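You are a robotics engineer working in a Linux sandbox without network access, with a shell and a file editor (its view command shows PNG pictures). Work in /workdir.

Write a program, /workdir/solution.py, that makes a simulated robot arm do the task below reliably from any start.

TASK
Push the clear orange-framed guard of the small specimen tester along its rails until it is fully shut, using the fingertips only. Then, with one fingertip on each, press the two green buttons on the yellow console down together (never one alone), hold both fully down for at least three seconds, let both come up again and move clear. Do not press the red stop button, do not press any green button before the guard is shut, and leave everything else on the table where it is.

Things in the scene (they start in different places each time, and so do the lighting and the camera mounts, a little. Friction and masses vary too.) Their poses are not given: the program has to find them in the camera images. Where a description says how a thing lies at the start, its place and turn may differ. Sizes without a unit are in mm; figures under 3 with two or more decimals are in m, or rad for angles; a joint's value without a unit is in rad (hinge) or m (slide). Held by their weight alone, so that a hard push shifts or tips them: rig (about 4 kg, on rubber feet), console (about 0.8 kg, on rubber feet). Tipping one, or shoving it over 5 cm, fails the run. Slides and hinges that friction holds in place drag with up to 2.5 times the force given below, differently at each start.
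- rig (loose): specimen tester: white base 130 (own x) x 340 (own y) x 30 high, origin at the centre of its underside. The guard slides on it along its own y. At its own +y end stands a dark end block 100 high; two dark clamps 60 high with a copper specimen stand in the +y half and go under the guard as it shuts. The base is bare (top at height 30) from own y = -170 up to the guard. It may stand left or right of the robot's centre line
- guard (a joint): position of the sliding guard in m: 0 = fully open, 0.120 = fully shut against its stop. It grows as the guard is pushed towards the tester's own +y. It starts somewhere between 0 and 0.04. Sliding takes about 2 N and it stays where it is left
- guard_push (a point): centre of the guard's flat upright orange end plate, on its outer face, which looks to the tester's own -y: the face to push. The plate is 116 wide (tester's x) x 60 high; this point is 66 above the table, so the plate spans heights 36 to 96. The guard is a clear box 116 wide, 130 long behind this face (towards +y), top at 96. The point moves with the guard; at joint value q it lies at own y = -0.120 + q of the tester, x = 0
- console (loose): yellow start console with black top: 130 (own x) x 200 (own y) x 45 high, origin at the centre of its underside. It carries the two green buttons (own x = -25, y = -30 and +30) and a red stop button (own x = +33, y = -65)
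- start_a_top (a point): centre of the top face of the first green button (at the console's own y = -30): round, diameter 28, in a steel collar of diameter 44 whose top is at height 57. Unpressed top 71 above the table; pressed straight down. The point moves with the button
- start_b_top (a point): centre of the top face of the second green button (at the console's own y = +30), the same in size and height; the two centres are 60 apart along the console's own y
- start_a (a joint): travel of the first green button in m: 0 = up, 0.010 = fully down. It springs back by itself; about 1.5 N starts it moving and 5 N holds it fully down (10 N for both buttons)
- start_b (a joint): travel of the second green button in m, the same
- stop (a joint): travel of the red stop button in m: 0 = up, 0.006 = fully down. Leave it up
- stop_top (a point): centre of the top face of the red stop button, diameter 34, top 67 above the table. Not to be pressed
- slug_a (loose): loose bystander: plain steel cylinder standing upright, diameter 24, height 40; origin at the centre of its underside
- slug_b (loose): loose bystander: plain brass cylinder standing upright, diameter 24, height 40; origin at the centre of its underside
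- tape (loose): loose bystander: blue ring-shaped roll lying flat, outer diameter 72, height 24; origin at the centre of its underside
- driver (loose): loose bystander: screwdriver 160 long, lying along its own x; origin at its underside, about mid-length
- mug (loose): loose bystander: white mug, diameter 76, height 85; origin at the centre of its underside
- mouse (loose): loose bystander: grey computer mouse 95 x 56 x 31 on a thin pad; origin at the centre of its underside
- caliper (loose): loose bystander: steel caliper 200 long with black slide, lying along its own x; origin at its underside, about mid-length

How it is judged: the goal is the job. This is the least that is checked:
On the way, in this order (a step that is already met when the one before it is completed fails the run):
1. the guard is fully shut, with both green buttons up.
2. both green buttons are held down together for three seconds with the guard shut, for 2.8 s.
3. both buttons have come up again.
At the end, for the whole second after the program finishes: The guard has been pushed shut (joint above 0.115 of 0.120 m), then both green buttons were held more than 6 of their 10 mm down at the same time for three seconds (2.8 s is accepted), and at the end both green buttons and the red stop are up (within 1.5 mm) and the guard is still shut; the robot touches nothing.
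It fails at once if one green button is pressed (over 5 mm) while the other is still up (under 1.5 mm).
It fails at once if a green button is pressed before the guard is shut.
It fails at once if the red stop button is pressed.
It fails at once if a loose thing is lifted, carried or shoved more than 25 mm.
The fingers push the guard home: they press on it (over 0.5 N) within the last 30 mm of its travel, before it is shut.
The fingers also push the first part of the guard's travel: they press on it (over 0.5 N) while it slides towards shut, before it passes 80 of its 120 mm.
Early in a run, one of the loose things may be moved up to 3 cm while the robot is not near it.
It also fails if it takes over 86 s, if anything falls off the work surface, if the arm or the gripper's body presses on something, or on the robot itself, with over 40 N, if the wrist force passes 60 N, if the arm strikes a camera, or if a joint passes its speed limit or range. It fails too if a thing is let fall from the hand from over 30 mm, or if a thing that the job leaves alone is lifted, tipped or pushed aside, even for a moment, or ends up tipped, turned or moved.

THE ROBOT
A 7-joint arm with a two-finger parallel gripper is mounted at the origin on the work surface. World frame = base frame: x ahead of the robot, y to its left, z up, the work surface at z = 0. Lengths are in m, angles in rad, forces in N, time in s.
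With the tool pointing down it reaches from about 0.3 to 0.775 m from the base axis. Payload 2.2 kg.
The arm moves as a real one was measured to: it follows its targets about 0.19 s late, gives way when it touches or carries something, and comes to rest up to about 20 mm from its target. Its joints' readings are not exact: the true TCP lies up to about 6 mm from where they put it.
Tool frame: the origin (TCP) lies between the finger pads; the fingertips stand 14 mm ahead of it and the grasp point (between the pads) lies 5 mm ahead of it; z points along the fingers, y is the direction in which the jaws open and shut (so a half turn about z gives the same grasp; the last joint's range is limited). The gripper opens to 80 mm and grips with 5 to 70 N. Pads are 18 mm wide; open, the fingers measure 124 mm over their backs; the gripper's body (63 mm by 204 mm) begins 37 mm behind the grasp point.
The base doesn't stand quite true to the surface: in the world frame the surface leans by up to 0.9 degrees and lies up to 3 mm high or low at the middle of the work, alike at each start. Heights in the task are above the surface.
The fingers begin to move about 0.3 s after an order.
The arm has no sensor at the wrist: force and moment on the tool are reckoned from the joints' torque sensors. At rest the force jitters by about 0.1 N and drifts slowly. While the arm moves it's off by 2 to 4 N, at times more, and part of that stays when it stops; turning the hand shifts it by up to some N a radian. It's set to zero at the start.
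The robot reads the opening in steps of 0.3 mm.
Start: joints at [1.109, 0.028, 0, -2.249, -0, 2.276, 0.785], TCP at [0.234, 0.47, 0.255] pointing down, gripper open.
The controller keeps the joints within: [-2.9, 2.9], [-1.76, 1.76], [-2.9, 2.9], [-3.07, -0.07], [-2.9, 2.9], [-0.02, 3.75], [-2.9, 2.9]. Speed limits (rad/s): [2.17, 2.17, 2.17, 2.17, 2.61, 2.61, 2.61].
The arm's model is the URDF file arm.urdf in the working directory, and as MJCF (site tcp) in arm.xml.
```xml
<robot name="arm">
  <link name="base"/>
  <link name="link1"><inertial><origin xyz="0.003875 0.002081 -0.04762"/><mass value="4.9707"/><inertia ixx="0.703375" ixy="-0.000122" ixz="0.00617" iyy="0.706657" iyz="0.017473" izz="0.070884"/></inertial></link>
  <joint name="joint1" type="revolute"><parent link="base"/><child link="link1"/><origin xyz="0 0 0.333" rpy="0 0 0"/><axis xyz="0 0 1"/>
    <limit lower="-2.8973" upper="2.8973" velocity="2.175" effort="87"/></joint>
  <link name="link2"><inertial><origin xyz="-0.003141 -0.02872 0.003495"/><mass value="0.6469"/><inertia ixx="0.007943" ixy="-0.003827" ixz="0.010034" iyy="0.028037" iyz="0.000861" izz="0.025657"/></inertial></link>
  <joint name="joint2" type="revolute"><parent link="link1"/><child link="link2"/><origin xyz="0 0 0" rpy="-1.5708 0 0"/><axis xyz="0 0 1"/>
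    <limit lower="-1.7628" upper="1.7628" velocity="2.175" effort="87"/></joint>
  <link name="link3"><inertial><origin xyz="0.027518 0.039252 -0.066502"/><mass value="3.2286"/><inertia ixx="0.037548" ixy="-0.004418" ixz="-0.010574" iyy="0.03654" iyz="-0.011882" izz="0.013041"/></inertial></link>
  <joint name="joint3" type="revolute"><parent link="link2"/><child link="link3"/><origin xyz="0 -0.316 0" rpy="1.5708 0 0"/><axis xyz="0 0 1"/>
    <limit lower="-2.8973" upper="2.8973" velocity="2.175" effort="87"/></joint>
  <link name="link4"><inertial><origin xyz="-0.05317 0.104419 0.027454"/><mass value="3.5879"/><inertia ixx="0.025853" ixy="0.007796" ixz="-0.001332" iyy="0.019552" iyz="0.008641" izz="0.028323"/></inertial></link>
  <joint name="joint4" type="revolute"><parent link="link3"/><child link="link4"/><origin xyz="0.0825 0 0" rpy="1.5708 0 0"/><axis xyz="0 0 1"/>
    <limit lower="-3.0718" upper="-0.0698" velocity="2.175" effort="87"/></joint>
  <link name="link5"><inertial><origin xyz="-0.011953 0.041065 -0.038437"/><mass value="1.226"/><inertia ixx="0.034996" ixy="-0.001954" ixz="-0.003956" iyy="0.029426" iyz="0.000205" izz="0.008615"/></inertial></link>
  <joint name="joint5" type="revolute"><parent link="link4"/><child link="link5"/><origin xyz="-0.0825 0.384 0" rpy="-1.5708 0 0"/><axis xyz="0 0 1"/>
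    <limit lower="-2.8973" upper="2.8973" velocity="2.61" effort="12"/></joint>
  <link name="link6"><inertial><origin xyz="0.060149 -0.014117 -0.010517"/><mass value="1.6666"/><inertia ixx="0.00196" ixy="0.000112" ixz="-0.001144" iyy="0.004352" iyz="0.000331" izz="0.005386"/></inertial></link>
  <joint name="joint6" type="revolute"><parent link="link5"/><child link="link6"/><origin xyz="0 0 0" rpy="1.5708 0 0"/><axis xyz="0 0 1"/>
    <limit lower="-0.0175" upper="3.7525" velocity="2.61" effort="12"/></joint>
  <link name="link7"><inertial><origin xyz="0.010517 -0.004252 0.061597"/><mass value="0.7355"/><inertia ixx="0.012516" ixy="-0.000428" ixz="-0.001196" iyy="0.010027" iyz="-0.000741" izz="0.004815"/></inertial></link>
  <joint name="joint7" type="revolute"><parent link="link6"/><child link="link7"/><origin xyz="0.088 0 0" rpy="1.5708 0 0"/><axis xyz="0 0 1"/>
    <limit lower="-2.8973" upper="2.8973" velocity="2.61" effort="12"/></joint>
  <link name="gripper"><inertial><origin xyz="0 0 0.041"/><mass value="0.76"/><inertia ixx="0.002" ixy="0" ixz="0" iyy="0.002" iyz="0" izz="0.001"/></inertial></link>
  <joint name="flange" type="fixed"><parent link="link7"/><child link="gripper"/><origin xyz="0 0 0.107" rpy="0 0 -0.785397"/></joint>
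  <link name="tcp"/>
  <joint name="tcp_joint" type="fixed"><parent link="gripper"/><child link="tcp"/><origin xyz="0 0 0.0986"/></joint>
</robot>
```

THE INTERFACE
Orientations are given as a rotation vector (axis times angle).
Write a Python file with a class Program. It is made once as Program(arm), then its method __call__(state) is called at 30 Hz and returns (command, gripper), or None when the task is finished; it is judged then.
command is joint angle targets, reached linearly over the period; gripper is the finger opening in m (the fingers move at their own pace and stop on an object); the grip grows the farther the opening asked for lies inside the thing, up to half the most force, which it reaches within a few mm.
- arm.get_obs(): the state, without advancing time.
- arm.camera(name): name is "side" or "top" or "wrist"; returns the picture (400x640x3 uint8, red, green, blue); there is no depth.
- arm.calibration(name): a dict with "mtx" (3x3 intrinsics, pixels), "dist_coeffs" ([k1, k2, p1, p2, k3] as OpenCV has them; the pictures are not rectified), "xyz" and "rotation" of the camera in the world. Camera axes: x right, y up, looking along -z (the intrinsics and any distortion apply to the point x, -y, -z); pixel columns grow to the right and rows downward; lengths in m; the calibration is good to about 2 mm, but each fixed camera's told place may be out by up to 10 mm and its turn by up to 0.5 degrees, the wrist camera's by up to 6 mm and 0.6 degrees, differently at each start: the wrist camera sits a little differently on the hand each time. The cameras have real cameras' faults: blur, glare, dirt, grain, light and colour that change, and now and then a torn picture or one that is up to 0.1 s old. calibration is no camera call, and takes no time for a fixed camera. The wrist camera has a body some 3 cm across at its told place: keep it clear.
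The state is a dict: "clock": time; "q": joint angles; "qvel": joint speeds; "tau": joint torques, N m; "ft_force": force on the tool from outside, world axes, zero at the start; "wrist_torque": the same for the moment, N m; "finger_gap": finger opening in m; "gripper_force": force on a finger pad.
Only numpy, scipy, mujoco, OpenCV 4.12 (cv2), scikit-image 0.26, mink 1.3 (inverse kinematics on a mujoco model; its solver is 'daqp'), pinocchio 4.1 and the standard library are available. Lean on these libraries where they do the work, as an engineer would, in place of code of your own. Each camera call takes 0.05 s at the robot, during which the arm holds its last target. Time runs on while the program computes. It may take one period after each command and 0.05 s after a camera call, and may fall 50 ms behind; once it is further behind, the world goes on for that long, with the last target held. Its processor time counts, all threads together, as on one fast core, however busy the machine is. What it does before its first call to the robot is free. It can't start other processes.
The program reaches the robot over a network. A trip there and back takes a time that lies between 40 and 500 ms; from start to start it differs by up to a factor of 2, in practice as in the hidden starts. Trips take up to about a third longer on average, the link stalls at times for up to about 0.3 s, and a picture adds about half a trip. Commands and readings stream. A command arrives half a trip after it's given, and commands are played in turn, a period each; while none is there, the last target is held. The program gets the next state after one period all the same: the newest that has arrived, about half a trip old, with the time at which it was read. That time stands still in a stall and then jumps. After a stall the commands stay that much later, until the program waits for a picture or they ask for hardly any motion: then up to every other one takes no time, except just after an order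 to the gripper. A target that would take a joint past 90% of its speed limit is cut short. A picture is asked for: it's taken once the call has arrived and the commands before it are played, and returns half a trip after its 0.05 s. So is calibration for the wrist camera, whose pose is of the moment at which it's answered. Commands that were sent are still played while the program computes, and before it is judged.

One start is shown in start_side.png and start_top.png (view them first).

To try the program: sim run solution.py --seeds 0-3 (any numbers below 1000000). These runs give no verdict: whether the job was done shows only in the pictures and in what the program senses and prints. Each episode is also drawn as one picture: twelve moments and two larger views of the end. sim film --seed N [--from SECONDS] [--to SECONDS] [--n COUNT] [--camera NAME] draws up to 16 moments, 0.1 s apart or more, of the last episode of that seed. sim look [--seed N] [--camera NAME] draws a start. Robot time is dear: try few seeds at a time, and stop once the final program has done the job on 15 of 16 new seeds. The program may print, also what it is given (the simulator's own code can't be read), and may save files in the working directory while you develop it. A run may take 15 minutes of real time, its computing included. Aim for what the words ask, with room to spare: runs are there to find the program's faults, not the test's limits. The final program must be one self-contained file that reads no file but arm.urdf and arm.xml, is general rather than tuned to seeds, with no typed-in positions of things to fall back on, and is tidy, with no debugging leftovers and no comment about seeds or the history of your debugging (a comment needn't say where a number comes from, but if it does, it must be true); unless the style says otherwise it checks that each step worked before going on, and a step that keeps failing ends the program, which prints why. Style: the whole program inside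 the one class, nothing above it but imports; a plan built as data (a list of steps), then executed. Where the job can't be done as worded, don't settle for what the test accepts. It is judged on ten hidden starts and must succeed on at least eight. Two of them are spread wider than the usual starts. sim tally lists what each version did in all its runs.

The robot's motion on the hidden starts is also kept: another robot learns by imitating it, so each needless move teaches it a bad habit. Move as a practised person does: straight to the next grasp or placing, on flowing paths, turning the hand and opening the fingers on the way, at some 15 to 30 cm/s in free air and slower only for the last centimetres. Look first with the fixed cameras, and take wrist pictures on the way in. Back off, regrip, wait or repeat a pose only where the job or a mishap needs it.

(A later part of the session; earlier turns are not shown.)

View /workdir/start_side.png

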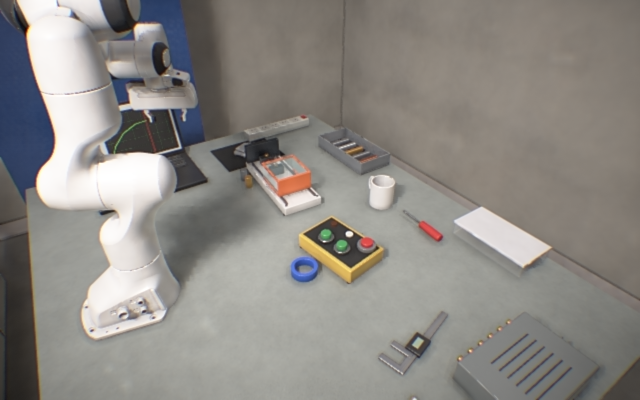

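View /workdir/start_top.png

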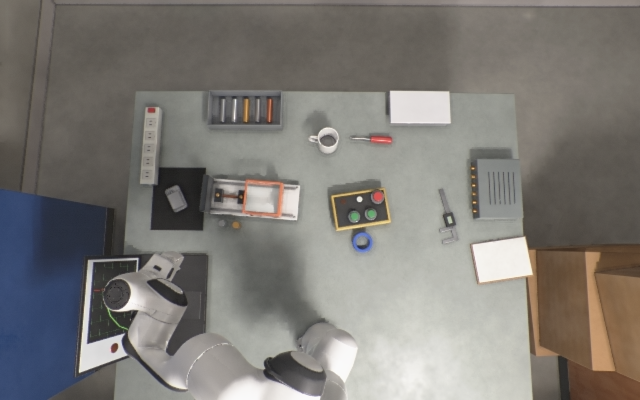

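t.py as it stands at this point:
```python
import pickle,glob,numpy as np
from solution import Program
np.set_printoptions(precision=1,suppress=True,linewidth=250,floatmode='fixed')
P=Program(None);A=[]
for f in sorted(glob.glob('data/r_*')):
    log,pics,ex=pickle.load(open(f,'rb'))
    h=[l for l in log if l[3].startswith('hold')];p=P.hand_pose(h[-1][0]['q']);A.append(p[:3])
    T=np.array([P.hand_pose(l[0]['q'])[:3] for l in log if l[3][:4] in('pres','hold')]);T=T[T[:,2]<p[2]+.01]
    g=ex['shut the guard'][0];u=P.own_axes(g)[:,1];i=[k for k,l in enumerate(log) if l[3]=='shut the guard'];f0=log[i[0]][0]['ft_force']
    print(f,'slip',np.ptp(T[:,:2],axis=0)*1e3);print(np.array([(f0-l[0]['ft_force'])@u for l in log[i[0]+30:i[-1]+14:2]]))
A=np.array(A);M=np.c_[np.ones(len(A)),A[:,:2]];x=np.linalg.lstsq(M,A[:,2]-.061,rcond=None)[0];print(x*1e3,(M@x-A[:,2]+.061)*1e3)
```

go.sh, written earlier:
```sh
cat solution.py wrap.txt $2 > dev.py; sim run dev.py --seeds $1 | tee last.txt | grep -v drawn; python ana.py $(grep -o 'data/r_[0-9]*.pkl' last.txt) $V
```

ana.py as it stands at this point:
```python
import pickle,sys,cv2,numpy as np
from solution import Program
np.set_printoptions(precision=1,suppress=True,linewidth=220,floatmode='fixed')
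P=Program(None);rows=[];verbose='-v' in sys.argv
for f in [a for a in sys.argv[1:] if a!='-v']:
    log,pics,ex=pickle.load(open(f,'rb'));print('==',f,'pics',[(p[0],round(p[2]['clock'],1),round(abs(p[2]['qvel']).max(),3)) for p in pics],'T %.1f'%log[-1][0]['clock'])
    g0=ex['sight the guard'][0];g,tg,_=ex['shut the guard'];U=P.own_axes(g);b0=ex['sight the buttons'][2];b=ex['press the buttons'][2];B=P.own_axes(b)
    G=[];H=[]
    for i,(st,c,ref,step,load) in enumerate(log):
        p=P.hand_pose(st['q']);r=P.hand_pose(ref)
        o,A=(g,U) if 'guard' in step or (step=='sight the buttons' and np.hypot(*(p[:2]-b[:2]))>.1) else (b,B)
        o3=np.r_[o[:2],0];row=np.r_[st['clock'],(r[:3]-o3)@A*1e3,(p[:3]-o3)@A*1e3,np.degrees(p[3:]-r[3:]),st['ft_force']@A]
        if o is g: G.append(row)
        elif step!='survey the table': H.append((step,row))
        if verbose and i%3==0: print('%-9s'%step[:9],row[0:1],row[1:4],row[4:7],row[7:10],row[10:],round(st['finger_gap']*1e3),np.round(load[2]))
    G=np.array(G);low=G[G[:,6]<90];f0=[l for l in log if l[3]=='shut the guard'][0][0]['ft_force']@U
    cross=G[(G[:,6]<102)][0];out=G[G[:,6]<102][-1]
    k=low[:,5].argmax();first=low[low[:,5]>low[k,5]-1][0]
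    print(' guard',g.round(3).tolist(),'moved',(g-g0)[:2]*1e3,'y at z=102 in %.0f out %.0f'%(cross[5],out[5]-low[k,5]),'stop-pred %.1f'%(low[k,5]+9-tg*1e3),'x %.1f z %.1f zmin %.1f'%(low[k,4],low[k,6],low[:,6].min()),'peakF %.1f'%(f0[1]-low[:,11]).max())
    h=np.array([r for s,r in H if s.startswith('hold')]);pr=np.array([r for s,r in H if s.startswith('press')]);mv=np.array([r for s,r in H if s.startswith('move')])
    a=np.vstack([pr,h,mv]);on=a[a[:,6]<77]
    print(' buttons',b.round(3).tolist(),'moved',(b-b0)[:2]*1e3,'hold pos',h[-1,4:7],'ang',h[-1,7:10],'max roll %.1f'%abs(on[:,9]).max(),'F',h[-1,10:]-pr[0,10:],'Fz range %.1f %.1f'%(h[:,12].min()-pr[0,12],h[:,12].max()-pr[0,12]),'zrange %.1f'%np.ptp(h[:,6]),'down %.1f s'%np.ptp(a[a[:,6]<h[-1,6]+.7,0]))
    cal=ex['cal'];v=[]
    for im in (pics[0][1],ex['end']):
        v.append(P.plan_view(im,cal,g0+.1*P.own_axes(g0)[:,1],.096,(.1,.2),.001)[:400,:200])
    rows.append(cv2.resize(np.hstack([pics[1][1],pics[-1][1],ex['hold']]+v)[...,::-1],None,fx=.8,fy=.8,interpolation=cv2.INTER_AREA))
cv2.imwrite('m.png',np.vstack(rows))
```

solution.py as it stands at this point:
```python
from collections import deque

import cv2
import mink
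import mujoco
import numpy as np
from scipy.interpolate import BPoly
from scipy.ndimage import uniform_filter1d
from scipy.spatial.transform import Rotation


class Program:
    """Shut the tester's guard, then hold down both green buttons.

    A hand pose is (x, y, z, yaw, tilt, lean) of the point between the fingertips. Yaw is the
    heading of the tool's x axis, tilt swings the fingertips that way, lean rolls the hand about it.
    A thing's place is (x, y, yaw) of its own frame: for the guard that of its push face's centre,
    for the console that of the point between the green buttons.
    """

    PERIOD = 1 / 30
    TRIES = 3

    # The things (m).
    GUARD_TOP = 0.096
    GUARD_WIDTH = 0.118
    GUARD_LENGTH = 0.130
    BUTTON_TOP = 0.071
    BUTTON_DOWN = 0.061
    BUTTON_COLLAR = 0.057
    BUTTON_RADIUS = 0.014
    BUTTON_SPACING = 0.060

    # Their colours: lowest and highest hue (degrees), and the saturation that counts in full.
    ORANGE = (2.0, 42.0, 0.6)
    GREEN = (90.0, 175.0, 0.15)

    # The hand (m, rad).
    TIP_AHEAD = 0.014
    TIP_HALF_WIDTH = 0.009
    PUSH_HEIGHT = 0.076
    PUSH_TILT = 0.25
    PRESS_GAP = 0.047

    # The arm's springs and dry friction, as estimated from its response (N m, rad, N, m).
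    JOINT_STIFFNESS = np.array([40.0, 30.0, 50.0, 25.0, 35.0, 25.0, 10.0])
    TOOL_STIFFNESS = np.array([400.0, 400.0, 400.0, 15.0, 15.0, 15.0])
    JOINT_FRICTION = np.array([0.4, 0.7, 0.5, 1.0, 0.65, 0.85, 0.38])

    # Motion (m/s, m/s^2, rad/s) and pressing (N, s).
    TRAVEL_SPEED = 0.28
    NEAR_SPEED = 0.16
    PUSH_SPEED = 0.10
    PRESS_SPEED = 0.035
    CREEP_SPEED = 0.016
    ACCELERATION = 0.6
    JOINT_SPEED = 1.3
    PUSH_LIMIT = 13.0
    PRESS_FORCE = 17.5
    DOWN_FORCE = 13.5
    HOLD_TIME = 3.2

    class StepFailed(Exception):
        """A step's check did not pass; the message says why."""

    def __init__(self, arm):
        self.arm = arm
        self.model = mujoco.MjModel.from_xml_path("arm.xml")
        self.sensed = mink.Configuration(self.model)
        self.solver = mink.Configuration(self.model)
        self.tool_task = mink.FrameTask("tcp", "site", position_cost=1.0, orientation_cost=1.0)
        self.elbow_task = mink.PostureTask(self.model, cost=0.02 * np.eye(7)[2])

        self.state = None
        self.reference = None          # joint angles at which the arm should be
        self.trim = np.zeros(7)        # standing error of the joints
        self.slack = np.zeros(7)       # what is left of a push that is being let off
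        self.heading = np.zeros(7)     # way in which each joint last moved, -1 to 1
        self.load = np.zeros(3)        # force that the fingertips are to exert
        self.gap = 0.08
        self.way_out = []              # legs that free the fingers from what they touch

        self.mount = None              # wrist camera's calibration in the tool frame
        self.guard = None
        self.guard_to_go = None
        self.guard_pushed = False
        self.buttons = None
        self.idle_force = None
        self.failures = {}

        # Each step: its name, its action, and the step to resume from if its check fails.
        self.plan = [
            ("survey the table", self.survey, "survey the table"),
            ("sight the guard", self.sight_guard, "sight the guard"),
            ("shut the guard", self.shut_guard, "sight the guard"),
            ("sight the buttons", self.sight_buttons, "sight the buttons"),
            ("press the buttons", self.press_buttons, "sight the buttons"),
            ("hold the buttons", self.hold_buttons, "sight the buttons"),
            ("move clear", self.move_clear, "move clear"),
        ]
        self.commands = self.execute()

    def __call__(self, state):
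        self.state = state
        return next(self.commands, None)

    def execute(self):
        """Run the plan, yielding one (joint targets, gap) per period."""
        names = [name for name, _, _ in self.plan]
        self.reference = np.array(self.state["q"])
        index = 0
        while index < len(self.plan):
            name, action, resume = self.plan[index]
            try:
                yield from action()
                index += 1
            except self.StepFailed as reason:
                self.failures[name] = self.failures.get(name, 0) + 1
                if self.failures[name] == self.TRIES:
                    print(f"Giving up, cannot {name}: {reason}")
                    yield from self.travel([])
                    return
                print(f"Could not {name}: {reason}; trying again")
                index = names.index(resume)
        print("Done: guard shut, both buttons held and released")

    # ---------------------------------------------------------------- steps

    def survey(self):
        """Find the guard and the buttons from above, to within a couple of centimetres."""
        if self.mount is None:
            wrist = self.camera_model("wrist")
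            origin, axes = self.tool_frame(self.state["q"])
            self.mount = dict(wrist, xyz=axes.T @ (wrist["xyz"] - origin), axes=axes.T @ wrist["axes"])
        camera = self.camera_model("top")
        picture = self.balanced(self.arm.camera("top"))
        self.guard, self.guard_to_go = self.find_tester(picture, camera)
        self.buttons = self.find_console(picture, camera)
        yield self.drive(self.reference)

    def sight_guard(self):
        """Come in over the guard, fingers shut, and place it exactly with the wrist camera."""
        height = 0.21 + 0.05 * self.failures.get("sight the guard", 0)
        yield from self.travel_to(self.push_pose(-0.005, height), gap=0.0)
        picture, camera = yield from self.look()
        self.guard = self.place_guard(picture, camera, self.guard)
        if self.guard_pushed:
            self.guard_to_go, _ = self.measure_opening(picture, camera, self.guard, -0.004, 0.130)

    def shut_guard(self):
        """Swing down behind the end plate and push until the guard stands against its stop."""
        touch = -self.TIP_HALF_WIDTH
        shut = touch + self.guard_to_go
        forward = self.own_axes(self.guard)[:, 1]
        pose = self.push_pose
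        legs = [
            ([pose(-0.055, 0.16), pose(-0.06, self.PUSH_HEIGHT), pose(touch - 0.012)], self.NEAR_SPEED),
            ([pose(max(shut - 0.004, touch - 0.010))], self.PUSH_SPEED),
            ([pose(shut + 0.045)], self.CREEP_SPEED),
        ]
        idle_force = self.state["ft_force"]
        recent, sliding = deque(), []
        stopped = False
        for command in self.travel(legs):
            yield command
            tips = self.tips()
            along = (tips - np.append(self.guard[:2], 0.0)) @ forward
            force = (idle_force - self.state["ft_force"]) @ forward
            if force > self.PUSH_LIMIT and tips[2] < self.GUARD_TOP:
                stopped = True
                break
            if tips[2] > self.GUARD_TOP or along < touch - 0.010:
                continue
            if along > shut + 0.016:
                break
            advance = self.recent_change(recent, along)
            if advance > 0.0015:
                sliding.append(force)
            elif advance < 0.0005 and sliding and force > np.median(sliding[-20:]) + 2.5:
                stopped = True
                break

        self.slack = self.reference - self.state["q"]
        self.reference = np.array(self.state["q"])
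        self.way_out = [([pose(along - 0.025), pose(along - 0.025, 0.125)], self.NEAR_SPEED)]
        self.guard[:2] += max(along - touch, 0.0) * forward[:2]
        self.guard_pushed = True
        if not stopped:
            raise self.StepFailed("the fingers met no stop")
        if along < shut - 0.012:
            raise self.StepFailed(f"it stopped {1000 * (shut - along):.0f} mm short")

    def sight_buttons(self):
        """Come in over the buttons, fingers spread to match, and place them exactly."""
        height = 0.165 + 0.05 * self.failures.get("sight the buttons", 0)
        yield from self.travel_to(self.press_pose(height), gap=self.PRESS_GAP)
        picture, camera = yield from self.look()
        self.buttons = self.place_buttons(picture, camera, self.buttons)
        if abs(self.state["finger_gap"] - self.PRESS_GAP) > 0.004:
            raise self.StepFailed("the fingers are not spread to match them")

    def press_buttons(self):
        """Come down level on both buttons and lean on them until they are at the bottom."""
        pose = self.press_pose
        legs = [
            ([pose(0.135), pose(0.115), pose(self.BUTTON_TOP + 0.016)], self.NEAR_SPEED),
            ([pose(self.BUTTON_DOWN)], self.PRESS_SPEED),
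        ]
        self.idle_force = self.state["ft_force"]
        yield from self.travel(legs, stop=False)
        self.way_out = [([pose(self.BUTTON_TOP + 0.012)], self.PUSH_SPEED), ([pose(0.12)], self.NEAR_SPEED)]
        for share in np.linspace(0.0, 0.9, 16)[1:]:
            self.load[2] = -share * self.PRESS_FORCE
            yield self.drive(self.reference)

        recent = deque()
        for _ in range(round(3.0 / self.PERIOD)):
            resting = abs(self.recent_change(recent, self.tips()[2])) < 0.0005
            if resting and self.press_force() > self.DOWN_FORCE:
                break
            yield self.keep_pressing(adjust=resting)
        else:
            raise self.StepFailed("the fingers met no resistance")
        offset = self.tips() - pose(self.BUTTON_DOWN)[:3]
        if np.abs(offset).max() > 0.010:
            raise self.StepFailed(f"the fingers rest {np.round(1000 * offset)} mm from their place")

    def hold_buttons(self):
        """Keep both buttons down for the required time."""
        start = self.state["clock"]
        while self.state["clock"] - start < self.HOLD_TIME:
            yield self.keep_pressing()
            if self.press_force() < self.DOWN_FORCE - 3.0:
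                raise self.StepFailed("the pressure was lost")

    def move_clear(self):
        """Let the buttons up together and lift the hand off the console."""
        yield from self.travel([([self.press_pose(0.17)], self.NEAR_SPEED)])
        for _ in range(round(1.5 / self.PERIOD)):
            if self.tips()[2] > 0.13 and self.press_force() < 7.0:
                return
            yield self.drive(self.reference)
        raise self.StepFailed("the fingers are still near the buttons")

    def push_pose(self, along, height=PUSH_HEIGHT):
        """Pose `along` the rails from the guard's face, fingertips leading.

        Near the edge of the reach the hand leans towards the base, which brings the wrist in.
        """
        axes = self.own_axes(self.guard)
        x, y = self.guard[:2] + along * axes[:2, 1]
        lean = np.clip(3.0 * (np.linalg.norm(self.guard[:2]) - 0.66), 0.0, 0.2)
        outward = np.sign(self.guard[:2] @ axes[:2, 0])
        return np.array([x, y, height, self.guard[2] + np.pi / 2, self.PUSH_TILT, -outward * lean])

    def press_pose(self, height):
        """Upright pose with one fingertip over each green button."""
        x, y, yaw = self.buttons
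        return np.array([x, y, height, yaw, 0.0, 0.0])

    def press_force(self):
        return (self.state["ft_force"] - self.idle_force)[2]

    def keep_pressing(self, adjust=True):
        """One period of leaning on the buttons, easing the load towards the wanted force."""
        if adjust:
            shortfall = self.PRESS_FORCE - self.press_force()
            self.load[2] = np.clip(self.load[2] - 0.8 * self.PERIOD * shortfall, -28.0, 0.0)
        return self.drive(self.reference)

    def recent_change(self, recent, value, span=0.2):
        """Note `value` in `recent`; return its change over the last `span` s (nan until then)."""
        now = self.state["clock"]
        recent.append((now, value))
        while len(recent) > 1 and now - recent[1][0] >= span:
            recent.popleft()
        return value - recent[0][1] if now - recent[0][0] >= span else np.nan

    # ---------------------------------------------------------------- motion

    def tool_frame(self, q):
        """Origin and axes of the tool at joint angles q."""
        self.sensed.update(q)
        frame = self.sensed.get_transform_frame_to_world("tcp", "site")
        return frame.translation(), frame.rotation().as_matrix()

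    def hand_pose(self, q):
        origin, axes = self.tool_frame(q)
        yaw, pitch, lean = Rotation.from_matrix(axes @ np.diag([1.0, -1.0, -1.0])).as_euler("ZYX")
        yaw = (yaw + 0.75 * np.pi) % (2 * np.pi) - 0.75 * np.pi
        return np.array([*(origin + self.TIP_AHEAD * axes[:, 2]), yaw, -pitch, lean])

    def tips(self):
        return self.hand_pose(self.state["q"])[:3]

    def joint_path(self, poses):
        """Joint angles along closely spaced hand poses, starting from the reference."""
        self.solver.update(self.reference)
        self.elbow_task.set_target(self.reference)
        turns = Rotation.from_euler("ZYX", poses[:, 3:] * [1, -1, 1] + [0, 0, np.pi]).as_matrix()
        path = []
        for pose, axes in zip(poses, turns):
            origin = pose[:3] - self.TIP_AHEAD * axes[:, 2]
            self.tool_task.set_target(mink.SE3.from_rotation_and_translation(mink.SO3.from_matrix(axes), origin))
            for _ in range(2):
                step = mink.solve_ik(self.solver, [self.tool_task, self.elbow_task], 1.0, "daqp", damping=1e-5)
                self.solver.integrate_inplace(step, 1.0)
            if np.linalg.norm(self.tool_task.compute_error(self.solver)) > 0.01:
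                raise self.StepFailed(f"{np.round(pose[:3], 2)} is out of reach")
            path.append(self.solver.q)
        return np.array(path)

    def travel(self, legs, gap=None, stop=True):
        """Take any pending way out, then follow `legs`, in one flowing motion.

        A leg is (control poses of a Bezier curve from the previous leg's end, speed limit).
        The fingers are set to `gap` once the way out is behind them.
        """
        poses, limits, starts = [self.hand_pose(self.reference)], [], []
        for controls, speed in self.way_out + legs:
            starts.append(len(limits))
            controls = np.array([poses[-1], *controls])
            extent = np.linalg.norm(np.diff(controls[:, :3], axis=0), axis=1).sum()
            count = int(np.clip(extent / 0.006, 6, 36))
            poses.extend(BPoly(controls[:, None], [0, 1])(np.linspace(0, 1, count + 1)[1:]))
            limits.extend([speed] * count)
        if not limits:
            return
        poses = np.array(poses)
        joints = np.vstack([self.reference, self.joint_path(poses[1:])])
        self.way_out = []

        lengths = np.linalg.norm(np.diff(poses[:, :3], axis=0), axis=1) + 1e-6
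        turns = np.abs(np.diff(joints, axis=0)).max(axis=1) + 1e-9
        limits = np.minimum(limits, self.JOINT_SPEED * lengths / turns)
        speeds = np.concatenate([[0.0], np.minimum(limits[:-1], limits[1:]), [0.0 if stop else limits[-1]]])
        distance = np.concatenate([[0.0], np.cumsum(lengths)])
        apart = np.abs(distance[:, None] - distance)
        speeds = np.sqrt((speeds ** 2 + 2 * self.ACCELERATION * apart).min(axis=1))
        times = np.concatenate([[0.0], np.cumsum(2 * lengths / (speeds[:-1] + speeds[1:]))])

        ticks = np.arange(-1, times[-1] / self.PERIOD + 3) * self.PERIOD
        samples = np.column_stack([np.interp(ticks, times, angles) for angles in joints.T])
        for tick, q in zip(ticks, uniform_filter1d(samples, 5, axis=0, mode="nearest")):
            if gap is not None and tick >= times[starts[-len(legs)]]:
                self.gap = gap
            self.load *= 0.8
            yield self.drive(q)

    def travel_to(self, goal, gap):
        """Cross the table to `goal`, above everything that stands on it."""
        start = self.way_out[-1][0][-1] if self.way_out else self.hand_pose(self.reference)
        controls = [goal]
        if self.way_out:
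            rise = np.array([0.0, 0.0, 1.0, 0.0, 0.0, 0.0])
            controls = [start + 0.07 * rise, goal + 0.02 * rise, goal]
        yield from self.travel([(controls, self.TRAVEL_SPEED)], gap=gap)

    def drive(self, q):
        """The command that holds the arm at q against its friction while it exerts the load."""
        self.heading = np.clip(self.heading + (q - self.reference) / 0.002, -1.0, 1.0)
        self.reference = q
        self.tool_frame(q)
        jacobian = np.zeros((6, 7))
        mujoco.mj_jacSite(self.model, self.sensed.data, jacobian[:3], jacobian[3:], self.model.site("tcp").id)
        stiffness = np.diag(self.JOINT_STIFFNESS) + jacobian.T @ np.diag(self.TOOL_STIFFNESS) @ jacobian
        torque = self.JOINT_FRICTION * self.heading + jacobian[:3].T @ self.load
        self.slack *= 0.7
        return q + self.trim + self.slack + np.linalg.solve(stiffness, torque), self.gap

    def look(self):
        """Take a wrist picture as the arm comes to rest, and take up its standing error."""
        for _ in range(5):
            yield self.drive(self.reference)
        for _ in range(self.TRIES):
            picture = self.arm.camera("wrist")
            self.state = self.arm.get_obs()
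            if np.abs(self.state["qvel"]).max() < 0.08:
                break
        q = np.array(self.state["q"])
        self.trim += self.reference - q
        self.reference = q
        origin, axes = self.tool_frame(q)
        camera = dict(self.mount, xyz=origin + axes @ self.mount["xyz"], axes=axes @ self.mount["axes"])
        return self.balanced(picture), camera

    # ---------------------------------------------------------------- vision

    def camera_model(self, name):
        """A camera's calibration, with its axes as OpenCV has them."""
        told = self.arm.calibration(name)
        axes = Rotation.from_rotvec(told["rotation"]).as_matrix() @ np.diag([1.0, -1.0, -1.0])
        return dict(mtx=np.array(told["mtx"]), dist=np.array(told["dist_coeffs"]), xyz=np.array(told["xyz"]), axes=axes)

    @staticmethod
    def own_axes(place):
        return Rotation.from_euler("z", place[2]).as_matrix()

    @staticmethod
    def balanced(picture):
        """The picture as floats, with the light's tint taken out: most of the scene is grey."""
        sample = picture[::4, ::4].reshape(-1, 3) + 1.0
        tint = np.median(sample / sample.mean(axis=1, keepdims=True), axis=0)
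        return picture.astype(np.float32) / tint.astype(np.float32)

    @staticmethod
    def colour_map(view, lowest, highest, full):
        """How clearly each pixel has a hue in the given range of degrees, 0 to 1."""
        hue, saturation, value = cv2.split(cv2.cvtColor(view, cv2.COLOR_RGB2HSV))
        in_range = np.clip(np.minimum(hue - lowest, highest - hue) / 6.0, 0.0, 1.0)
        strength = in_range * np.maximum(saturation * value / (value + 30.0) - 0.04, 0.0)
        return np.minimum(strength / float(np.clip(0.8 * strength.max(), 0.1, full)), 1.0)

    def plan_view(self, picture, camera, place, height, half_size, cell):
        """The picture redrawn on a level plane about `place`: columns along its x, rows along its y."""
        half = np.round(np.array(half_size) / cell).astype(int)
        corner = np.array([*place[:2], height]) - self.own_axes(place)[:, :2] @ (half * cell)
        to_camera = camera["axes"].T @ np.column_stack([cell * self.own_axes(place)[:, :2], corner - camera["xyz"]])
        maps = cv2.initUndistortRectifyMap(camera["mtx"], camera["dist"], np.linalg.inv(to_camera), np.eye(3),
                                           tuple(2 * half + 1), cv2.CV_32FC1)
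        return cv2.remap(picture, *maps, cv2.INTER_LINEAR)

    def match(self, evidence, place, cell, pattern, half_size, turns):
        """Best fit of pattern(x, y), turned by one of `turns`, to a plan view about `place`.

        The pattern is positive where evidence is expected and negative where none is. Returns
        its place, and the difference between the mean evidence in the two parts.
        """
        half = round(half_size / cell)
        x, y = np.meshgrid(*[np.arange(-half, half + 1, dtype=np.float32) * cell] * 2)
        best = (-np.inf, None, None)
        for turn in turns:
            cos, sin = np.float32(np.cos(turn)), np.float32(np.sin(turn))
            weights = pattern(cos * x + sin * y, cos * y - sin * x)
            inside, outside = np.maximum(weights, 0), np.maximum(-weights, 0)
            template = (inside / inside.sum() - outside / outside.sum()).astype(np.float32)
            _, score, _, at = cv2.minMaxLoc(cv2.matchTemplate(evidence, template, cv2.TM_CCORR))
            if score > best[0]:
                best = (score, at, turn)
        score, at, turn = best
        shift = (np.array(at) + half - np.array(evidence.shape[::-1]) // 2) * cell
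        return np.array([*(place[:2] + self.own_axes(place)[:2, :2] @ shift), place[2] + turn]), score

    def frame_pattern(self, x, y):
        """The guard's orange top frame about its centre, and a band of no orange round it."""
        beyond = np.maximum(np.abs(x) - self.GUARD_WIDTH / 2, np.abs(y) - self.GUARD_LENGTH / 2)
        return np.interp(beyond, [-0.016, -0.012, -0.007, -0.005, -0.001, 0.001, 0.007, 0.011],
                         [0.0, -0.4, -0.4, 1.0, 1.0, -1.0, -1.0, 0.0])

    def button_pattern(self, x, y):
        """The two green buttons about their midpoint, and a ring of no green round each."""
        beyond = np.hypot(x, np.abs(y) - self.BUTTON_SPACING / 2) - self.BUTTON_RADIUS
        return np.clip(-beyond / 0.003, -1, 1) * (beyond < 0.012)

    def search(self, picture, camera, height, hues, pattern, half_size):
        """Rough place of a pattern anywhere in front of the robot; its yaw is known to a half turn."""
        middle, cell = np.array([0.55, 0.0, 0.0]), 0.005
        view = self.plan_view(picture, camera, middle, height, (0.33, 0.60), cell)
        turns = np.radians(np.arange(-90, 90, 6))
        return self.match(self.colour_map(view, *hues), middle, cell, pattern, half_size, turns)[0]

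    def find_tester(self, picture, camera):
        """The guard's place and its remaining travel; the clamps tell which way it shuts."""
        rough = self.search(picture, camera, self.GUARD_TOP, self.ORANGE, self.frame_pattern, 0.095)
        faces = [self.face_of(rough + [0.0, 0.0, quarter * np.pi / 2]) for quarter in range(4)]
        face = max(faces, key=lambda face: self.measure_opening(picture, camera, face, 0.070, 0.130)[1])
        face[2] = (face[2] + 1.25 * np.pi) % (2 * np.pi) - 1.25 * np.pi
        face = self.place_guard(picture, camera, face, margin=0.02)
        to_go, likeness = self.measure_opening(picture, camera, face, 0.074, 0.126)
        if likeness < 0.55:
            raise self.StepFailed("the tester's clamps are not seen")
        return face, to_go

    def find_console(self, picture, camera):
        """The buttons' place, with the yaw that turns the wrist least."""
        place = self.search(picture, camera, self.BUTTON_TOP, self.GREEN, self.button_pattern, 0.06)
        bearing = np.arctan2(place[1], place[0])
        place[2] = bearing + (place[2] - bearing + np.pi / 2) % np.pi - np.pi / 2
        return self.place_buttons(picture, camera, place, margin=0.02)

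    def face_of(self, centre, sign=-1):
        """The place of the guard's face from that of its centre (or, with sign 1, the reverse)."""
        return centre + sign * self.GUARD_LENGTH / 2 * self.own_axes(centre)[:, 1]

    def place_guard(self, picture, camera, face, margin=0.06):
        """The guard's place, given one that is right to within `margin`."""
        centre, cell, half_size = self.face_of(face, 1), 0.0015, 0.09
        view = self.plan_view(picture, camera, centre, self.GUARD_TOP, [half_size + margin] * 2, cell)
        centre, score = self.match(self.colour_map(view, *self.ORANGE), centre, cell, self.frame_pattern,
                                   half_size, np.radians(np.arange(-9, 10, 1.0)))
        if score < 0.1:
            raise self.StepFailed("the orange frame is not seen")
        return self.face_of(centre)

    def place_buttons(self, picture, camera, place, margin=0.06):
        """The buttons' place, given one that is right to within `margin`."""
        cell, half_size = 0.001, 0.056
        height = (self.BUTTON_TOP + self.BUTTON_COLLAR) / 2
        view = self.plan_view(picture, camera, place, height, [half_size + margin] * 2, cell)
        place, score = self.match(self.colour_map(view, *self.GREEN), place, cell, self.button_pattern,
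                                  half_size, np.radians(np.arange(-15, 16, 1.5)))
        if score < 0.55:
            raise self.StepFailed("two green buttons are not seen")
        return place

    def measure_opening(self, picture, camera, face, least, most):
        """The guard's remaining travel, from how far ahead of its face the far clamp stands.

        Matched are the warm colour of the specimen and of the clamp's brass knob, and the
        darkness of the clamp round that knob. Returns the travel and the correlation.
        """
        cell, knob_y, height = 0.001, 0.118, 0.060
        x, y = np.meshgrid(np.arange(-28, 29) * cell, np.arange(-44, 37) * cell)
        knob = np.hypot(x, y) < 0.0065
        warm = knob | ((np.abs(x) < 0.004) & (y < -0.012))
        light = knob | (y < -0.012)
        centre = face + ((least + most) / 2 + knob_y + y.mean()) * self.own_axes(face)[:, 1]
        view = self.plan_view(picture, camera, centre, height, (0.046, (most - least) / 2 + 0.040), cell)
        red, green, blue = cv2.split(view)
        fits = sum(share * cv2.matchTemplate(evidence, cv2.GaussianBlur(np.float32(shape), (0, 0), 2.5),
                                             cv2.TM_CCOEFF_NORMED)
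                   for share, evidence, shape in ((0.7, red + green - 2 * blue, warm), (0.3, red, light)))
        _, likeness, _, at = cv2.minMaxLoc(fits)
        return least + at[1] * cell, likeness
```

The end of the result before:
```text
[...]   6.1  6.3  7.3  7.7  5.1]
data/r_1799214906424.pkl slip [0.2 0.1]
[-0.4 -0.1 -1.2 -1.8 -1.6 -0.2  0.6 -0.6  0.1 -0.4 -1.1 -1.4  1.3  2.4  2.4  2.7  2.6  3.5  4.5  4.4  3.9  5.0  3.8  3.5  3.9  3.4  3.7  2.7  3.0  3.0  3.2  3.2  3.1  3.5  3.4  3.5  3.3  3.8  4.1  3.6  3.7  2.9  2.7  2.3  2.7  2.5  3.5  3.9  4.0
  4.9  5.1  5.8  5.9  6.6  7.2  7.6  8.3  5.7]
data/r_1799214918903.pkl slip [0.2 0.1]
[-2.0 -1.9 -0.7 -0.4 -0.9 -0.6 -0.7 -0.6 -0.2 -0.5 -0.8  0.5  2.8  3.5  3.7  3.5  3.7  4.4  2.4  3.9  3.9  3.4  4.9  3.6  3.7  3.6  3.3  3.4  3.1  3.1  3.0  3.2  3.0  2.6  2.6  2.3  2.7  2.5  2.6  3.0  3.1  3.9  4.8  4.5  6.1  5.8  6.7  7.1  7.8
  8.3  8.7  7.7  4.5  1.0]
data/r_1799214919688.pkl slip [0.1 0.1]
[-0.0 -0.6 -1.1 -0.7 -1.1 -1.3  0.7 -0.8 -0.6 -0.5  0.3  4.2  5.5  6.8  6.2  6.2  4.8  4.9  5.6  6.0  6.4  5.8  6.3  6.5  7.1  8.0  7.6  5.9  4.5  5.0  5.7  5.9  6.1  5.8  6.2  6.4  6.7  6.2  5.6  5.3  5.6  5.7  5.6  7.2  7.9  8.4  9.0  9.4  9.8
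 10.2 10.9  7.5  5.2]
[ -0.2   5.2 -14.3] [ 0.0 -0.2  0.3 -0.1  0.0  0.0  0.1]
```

```bash
cd /workdir; cat > probe2.py <<'E'
import pickle
class Program:
    def __init__(s, arm): s.arm=arm
    def __call__(s, st):
        pickle.dump([s.arm.camera('wrist') for _ in range(70)],open('data/tear.pkl','wb'))
E
sim run probe2.py --seeds 2 | head -2; cat > t.py <<'E'
import pickle,glob,numpy as np,cv2
from solution import Program
I=np.array(pickle.load(open('data/tear.pkl','rb'))).astype('f4');med=np.median(I,0)
d=np.array([np.abs(cv2.GaussianBlur(i/i.mean()-med/med.mean(),(0,0),2)).max() for i in I]);print(d.round(2))
k=np.argsort(-d)[:3];cv2.imwrite('m.png',np.vstack([np.hstack([I[j] for j in k]),np.hstack([128+3*(I[j]-med) for j in k])]).clip(0,255)[...,::-1].astype('u1'))
np.set_printoptions(precision=3,suppress=True,linewidth=200)
class A:
    def calibration(s,n): return s.c
a=A();P=Program(a)
for f in sorted(glob.glob('data/p0*')):
    D=pickle.load(open(f,'rb'))
    for n in('top','side'):
        im,a.c=D[n];cam=P.camera_model(n);p=P.balanced(im)
        for fn in (P.find_tester,P.find_console):
            try: print(n,fn(p,cam),end=' ')
            except Exception as e: print(n,e,end=' ')
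        print()
a.c=dict(D['top'][1],xyz=np.array([.352,.049,1.375]),rotation=np.array([.085,-.11,-1.567]));cam=P.camera_model('top')
for f in sorted(glob.glob('pics/look_*')):
    p=P.balanced(cv2.imread(f)[...,::-1].copy());mid=np.array([.55,0,0]);o=[]
    for z,h,pat,hs in((.096,P.ORANGE,P.frame_pattern,.095),(.071,P.GREEN,P.button_pattern,.06)):
        e=P.colour_map(P.plan_view(p,cam,mid,z,(.33,.6),.005),*h);T=np.radians(np.arange(-90,90,6))
        pl,s1=P.match(e,mid,.005,pat,hs,T);cv2.circle(e,(int((pl[0]-.22)/.005),int((pl[1]+.6)/.005)),int(hs/.005)+2,0,-1);o+=[s1,P.match(e,mid,.005,pat,hs,T)[1]]
    print(np.round(o,2),end=' ')
E
python t.py
```

View /workdir/m.png

```text
seed 2: ran (19.4 s)
  peaks (forces smoothed over 0.04 s; joint_speed as a share of its limit): {'wrist_N': 0.05, 'joint_speed': 0.0}
[0.   0.01 0.01 0.01 0.01 0.01 0.01 0.01 0.01 0.01 0.   0.01 0.01 0.01
 0.01 0.01 0.   0.01 0.   0.01 0.01 0.01 0.01 0.01 0.01 0.   0.01 0.01
 0.   0.01 0.   0.01 0.01 0.   0.01 0.   0.01 0.   0.01 0.01 0.01 0.01
 0.01 0.01 0.01 0.01 0.01 0.01 0.01 0.   0.01 0.   0.01 0.01 0.01 0.
 0.01 0.   0.01 0.01 0.01 0.01 0.   0.01 0.   0.01 0.   0.   0.01 0.  ]
top (array([ 0.589, -0.382,  0.192]), 0.11199999999999999) top [ 0.486  0.116 -0.131] 
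side (array([ 0.59 , -0.373,  0.209]), 0.086) side [ 0.485  0.118 -0.131] 
top (array([ 0.561,  0.092, -0.087]), 0.098) top [ 0.637 -0.177 -0.209] 
side (array([ 0.522,  0.032, -0.087]), 0.126) side [ 0.636 -0.17  -0.209] 
top (array([ 0.592, -0.328,  0.436]), 0.094) top [0.477 0.183 0.105] 
side (array([ 0.599, -0.348,  0.436]), 0.074) side [0.49  0.169 0.079] 
top (array([ 0.492,  0.113, -0.401]), 0.10099999999999999) top [ 0.486 -0.161  0.079] 
side (array([ 0.475,  0.097, -0.401]), 0.11299999999999999) side [ 0.482 -0.155  0.079] 
[0.49 0.15 0.86 0.06] [0.39 0.1  0.83 0.08] [0.47 0.14 0.91 0.06] [0.49 0.14 0.82 0.02] [0.52 0.11 0.87 0.08] [0.41 0.1  0.82 0.08] [0.47 0.14 0.88 0.07] [0.31 0.11 0.89 0.  ] [0.46 0.1  0.83 0.  ] [0.56 0.13 0.91 0.04] [0.47 0.17 0.82 0.04] [0.41 0.11 0.84 0.1 ] [0.46 0.12 0.92 0.08] [0.4  0.15 0.9  0.06] [0.43 0.15 0.9  0.06] [0.37 0.09 0.8  0.  ] [0.38 0.13 0.88 0.06] [0.33 0.09 0.87 0.  ] [0.35 0.1  0.9  0.01] [0.49 0.11 0.87 0.26] [0.53 0.2  0.84 0.05] [0.53 0.13 0.85 0.07] [0.47 0.13 0.9  0.08] [0.34 0.09 0.91 0.04] [0.42 0.15 0.93 0.05] [0.49 0.11 0.88 0.04] [0.42 0.14 0.91 0.27] [0.35 0.14 0.86 0.09] [0.41 0.13 0.84 0.02] [0.48 0.13 0.92 0.  ]
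```

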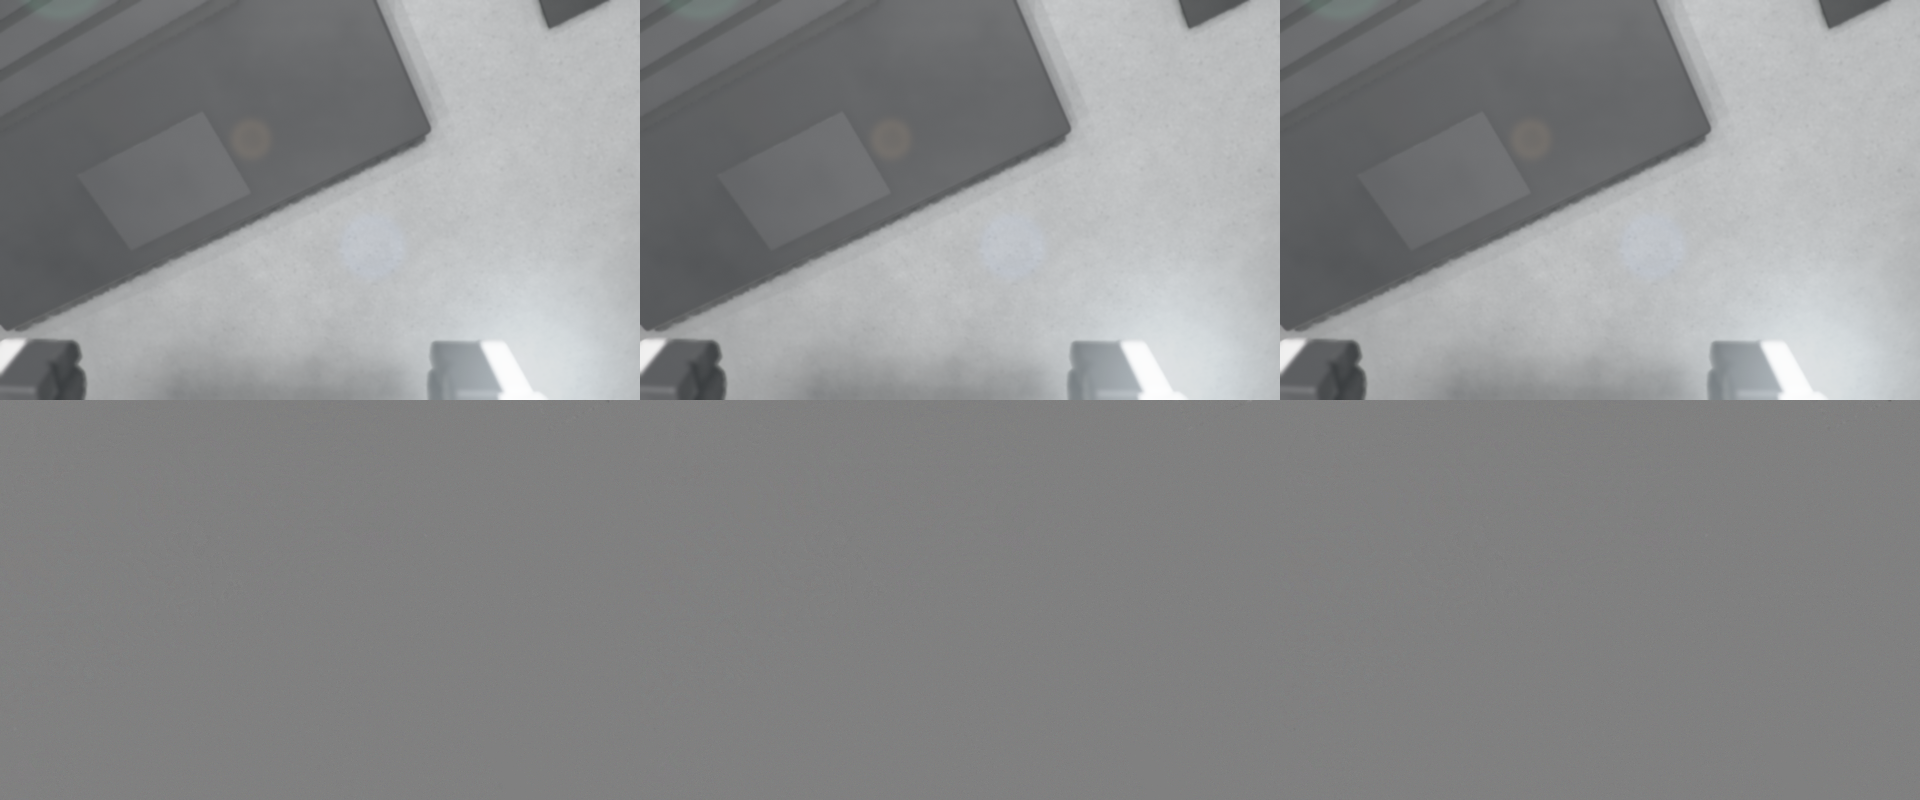

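```bash
cd /workdir; python - <<'E'
s=open('solution.py').read()
def rep(a,b):
    global s
    assert s.count(a)==1,(a,s.count(a))
    s=s.replace(a,b)
rep('''    A hand pose is (x''','''    All places are in the base frame, turned a little so that the work surface is level.
    A hand pose is (x''')
rep('''    # The things (m).''','''    # Rise of the work surface per metre along the base's x and y, measured by touch.
    SURFACE_SLOPE = (0.005, -0.0143)

    # The things (m).''')
rep('''        self.sensed = mink''','''        slope_x, slope_y = self.SURFACE_SLOPE
        self.levelling = Rotation.from_rotvec([-slope_y, slope_x, 0.0])
        shoulder = self.model.body("link1")
        shoulder.pos = self.levelling.apply(shoulder.pos.copy())
        shoulder.quat = np.roll(self.levelling.as_quat(), 1)
        self.sensed = mink''')
rep('''        axes = Rotation.from_rotvec(told["rotation"]).as_matrix() @ np.diag([1.0, -1.0, -1.0])
        return dict(mtx=np.array(told["mtx"]), dist=np.array(told["dist_coeffs"]), xyz=np.array(told["xyz"]), axes=axes)
''','''        turn = self.levelling * Rotation.from_rotvec(told["rotation"])
        return dict(mtx=np.array(told["mtx"]), dist=np.array(told["dist_coeffs"]),
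                    xyz=self.levelling.apply(told["xyz"]), axes=turn.as_matrix() @ np.diag([1.0, -1.0, -1.0]))
''')
i=s.index('    def sight_guard');j=s.index('    def sight_buttons')
s=s[:i]+'''    def sight_guard(self):
        """Come in over the guard, fingers shut, and place it exactly with the wrist camera.

        After a doubtful push the view also takes in the far clamp, to see how much is left.
        """
        pushed = "shut the guard" in self.failures
        along, height = (0.05, 0.27) if pushed else (-0.005, 0.21)
        height += 0.04 * self.failures.get("sight the guard", 0)
        yield from self.travel_to(self.push_pose(along, height), gap=0.0)
        picture, camera = yield from self.look()
        self.guard = self.place_guard(picture, camera, self.guard)
        if pushed:
            to_go, likeness = self.measure_opening(picture, camera, self.guard, -0.006, 0.060)
            self.guard_shut = likeness > 0.6 and to_go < 0.003
            if likeness > 0.6:
                self.guard_to_go = to_go

    def shut_guard(self):
        """Swing down behind the end plate and push until the guard stands against its stop.

        The tester slides under little more than PUSH_LIMIT, so the stop is met at a creep and
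        known by the fingers standing still while the force rises above the guard's drag.
        """
        if self.guard_shut:
            return
        touch = -self.TIP_FRONT
        shut = touch + self.guard_to_go
        forward = self.own_axes(self.guard)[:, 1]
        pose = self.push_pose
        legs = [
            ([pose(-0.05, 0.16), pose(-0.055), pose(touch - 0.014)], self.NEAR_SPEED),
            ([pose(max(shut - 0.004, touch - 0.010))], self.PUSH_SPEED),
            ([pose(shut + 0.05)], self.CREEP_SPEED),
        ]
        idle_force = self.state["ft_force"]
        recent, drags = deque(), []
        stopped = False
        for command in self.travel(legs):
            yield command
            tips = self.tips()
            along = (tips[:2] - self.guard[:2]) @ forward[:2]
            force = (idle_force - self.state["ft_force"]) @ forward
            advance = self.recent_change(recent, along)
            if tips[2] > self.GUARD_TOP:
                continue
            if advance > 0.0015 and along > touch + 0.015:
                drags.append(force)
            stalled = advance < 0.0005 and drags and force > np.median(drags[-20:]) + 2.5
            stopped = stalled or force > self.PUSH_LIMIT
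            if stopped or along > shut + 0.018:
                break

        self.slack = self.reference - self.state["q"]
        self.reference = np.array(self.state["q"])
        self.way_out = [([pose(along - 0.025), pose(along - 0.025, 0.125)], self.NEAR_SPEED)]
        moved = max(along - touch, 0.0)
        self.guard[:2] += moved * forward[:2]
        self.guard_to_go = max(self.guard_to_go - moved, 0.0)
        if not stopped:
            raise self.StepFailed("the fingers met no stop")
        if self.guard_to_go > 0.010:
            raise self.StepFailed(f"it stopped {1000 * self.guard_to_go:.0f} mm short")

'''+s[j:]
rep("self.guard_pushed = False","self.guard_shut = False")
rep("TIP_HALF_WIDTH = 0.009","TIP_FRONT = 0.007")
rep("0.001, 0.118, 0.060","0.001, 0.117, 0.060")
rep("likeness < 0.55","likeness < 0.5");rep("score < 0.1:","score < 0.17:")
rep("np.abs(offset).max() > 0.010","np.abs(offset).max() > 0.008")
rep('''and a band of no orange round it.''','''with no orange just outside or inside it.''')
rep("(self.BUTTON_TOP + self.BUTTON_COLLAR) / 2\n","(self.BUTTON_TOP + self.BUTTON_COLLAR) / 2   # the green outline includes the sides\n")
open('solution.py','w').write(s)
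E
sed -i 's/low\[k,5\]+9-tg/low[k,5]+7-tg/' ana.py
cat > reach.py <<'E'
import numpy as np
from solution import Program
rng=np.random.default_rng(0);q0=np.array([1.109,.028,0,-2.249,0,2.276,.785]);np.set_printoptions(precision=3,suppress=True)
worst=0;n=0
for k in range(150):
    P=Program(None);P.reference=q0.copy();side=rng.choice([-1,1]);yaw=rng.uniform(-.7,.7)
    c=np.array([rng.uniform(.38,.68),side*rng.uniform(.08,.34)]);P.guard=np.r_[c-.11*np.array([-np.sin(yaw),np.cos(yaw)]),yaw];r=np.hypot(*P.guard[:2])
    if r>.79: continue
    n+=1;P.buttons=np.array([rng.uniform(.33,.66),-side*rng.uniform(.05,.35),rng.uniform(-.8,.8)]);p=P.push_pose;C=[]
    try:
        C+=list(P.travel_to(p(-.005,.21),0.));C+=list(P.travel([([p(-.05,.16),p(-.055),p(-.02)],.16),([p(.11)],.1)]))
        P.way_out=[([p(.085),p(.085,.125)],.16)];C+=list(P.travel_to(P.press_pose(.165),.047));C+=list(P.travel([([P.press_pose(.061)],.1)]))
    except P.StepFailed as e: print('FAIL',round(r,3),P.guard,e);continue
    Q=np.array([c[0] for c in C]);v=abs(np.diff(Q,axis=0)).max()*30;lim=P.model.jnt_range;m=min((Q-lim[:,0]).min(),(lim[:,1]-Q).min())
    if v>1.8 or m<.15 or Q[:,3].max()>-.8: print(round(r,3),P.guard,'v %.2f margin %.2f q4 %.2f'%(v,m,Q[:,3].max()))
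print(n)
E
python reach.py
```

```text
0.358 [ 0.357 -0.02  -0.322] v 1.24 margin 0.13 q4 -1.65
0.489 [ 0.35  -0.341 -0.66 ] v 1.30 margin 0.04 q4 -2.02
0.735 [ 0.654 -0.335  0.673] v 1.69 margin 0.39 q4 -0.56
0.587 [ 0.416 -0.415 -0.338] v 1.50 margin 0.13 q4 -1.88
0.522 [ 0.339 -0.397 -0.597] v 1.30 margin 0.02 q4 -2.09
FAIL 0.747 [ 0.687 -0.293  0.648] [ 0.69 -0.3   0.08] is out of reach
0.496 [ 0.385 -0.313 -0.152] v 1.30 margin 0.12 q4 -2.21
0.746 [ 0.632 -0.396  0.454] v 1.89 margin 0.34 q4 -0.54
0.483 [ 0.369 -0.311 -0.432] v 1.30 margin 0.08 q4 -1.96
0.365 [ 0.365  0.003 -0.49 ] v 1.21 margin 0.13 q4 -2.27
0.364 [ 0.326  0.163 -0.607] v 1.91 margin 0.00 q4 -2.26
FAIL 0.765 [ 0.7   -0.309  0.505] [ 0.72 -0.34  0.15] is out of reach
0.39 [ 0.362  0.145 -0.529] v 1.29 margin 0.11 q4 -2.26
0.38 [ 0.371  0.078 -0.544] v 1.34 margin 0.12 q4 -2.26
0.526 [ 0.384 -0.359 -0.189] v 1.45 margin 0.11 q4 -2.04
149
```

```bash
cd /workdir; python - <<'E'
s=open('solution.py').read()
def rep(a,b):
    global s
    assert s.count(a)==1,(a,s.count(a))
    s=s.replace(a,b)
rep('''        Near the edge of the reach the hand leans towards the base, which brings the wrist in.
''','''        Near the edge of the reach the hand leans towards the base and tilts less, which brings
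        the wrist in.
''')
rep('''        lean = np.clip(3.0 * (np.linalg.norm(self.guard[:2]) - 0.66), 0.0, 0.2)
''','''        reach = np.linalg.norm(self.guard[:2])
        lean = np.interp(reach, [0.66, 0.73], [0.0, 0.2])
        tilt = np.interp(reach, [0.70, 0.76], [self.PUSH_TILT, 0.08])
''')
rep("np.pi / 2, self.PUSH_TILT, -outward","np.pi / 2, tilt, -outward")
rep('''        """Cross the table to `goal`, above everything that stands on it."""''','''        """Cross the table to `goal`, above everything that stands on it and round the base."""''')
rep('''        controls = [goal]
        if self.way_out:
''','''        if self.way_out:
''')
rep('''goal + 0.02 * rise, goal]
''','''goal + 0.02 * rise, goal]
        else:
            middle = (start + goal) / 2
            radius = np.linalg.norm(middle[:2])
            wanted = min(0.42, np.linalg.norm(goal[:2]))
            middle[:2] *= max(2 * wanted / radius - 1, 1.0)
            controls = [middle, goal]
''')
open('solution.py','w').write(s)
E
sed -i 's/range(150)/range(400)/; s/\.38,\.68/.40,.70/' reach.py; python reach.py
cat > inject.txt <<'E'
Logged = Program
class Program(Logged):
    """Faults: both priors 3 cm off, a false stop in the first push, a blank first button picture."""
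    blank = True
    def survey(s):
        yield from Logged.survey(s)
        s.guard[:2] += [0.01, -0.028]; s.buttons[:2] += [-0.022, 0.02]
    def shut_guard(s):
        first = 'shut the guard' not in s.failures; print('to go', s.guard_to_go, s.guard_shut)
        g = s.guard.copy(); u = s.own_axes(g)[:2, 1]; goal = s.guard_to_go
        if first and g[1] > -0.15: s.guard_to_go += 0.025
        for c in Logged.shut_guard(s):
            if first and g[1] < -0.15 and s.tips()[2] < .09 and (s.tips()[:2] - g[:2]) @ u > 0.02: s.PUSH_LIMIT = -99
            yield c
            if not first: s.PUSH_LIMIT = 13.
    def place_buttons(s, p, c, b, margin=0.06):
        if margin > .05 and s.blank: s.blank = False; p = p * 0 + 100
        return Logged.place_buttons(s, p, c, b, margin)
E
bash go.sh 9-9 inject.txt; cp m.png m2.png; bash go.sh 5 inject.txt
```

```text
0.382 [ 0.346  0.163 -0.607] v 1.51 margin 0.06 q4 -2.26
0.784 [ 0.72  -0.309  0.505] v 1.70 margin 0.32 q4 -0.63
0.37 [ 0.342  0.14  -0.627] v 1.39 margin 0.03 q4 -2.03
0.703 [ 0.635 -0.301  0.305] v 1.48 margin 0.14 q4 -1.25
0.79 [ 0.729 -0.302  0.505] v 1.76 margin 0.33 q4 -0.40
0.349 [ 0.349  0.    -0.586] v 1.31 margin 0.06 q4 -2.27
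0.375 [ 0.372  0.045 -0.502] v 1.29 margin 0.13 q4 -2.26
397
seed 9: ran (18.6 s, 0.23 s of it while the program computed)
  peaks (forces smoothed over 0.04 s; joint_speed as a share of its limit): {'wrist_N': 12.45, 'joint_speed': 0.4}
  printed:
    to go 0.11499999999999999 False
    Could not shut the guard: it stopped 82 mm short; trying again
    to go 0.08208350965277175 False
    Could not shut the guard: it stopped 30 mm short; trying again
    to go 0.0295190667453381 False
    Giving up, cannot shut the guard: it stopped 30 mm short
    data/r_1799215137950.pkl [0.23, 0.35, 0.84, 0.89, 0.49, 0.86, 0.86]
1 run
== data/r_1799215137950.pkl pics [('top', 0.4, np.float64(0.001)), ('wrist', 4.7, np.float64(0.058)), ('wrist', 8.9, np.float64(0.025)), ('wrist', 13.8, np.float64(0.02))] T 16.9
seed 5: ran (19.59 s, 0.23 s of it while the program computed)
  peaks (forces smoothed over 0.04 s; joint_speed as a share of its limit): {'wrist_N': 17.62, 'joint_speed': 0.44}
  printed:
    to go 0.11199999999999999 False
    Could not shut the guard: it stopped 81 mm short; trying again
    to go 0.08133507492223274 False
    Could not shut the guard: it stopped 45 mm short; trying again
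    to go 0.0446650405052613 False
    Giving up, cannot shut the guard: it stopped 45 mm short
    data/r_1799215153609.pkl [0.49, 0.54, 0.9, 0.92, 0.49, 0.77, 0.82]
1 run
== data/r_1799215153609.pkl pics [('top', 0.5, np.float64(0.001)), ('wrist', 5.1, np.float64(0.065)), ('wrist', 9.5, np.float64(0.016)), ('wrist', 14.5, np.float64(0.017))] T 17.6
Traceback (most recent call last):
  File "/workdir/ana.py", line 7, in <module>
    g0=ex['sight the guard'][0];g,tg,_=ex['shut the guard'];U=P.own_axes(g);b0=ex['sight the buttons'][2];b=ex['press the buttons'][2];B=P.own_axes(b)
                                                                               ~~^^^^^^^^^^^^^^^^^^^^^
KeyError: 'sight the buttons'
Traceback (most recent call last):
  File "/workdir/ana.py", line 7, in <module>
    g0=ex['sight the guard'][0];g,tg,_=ex['shut the guard'];U=P.own_axes(g);b0=ex['sight the buttons'][2];b=ex['press the buttons'][2];B=P.own_axes(b)
                                                                               ~~^^^^^^^^^^^^^^^^^^^^^
KeyError: 'sight the buttons'
```

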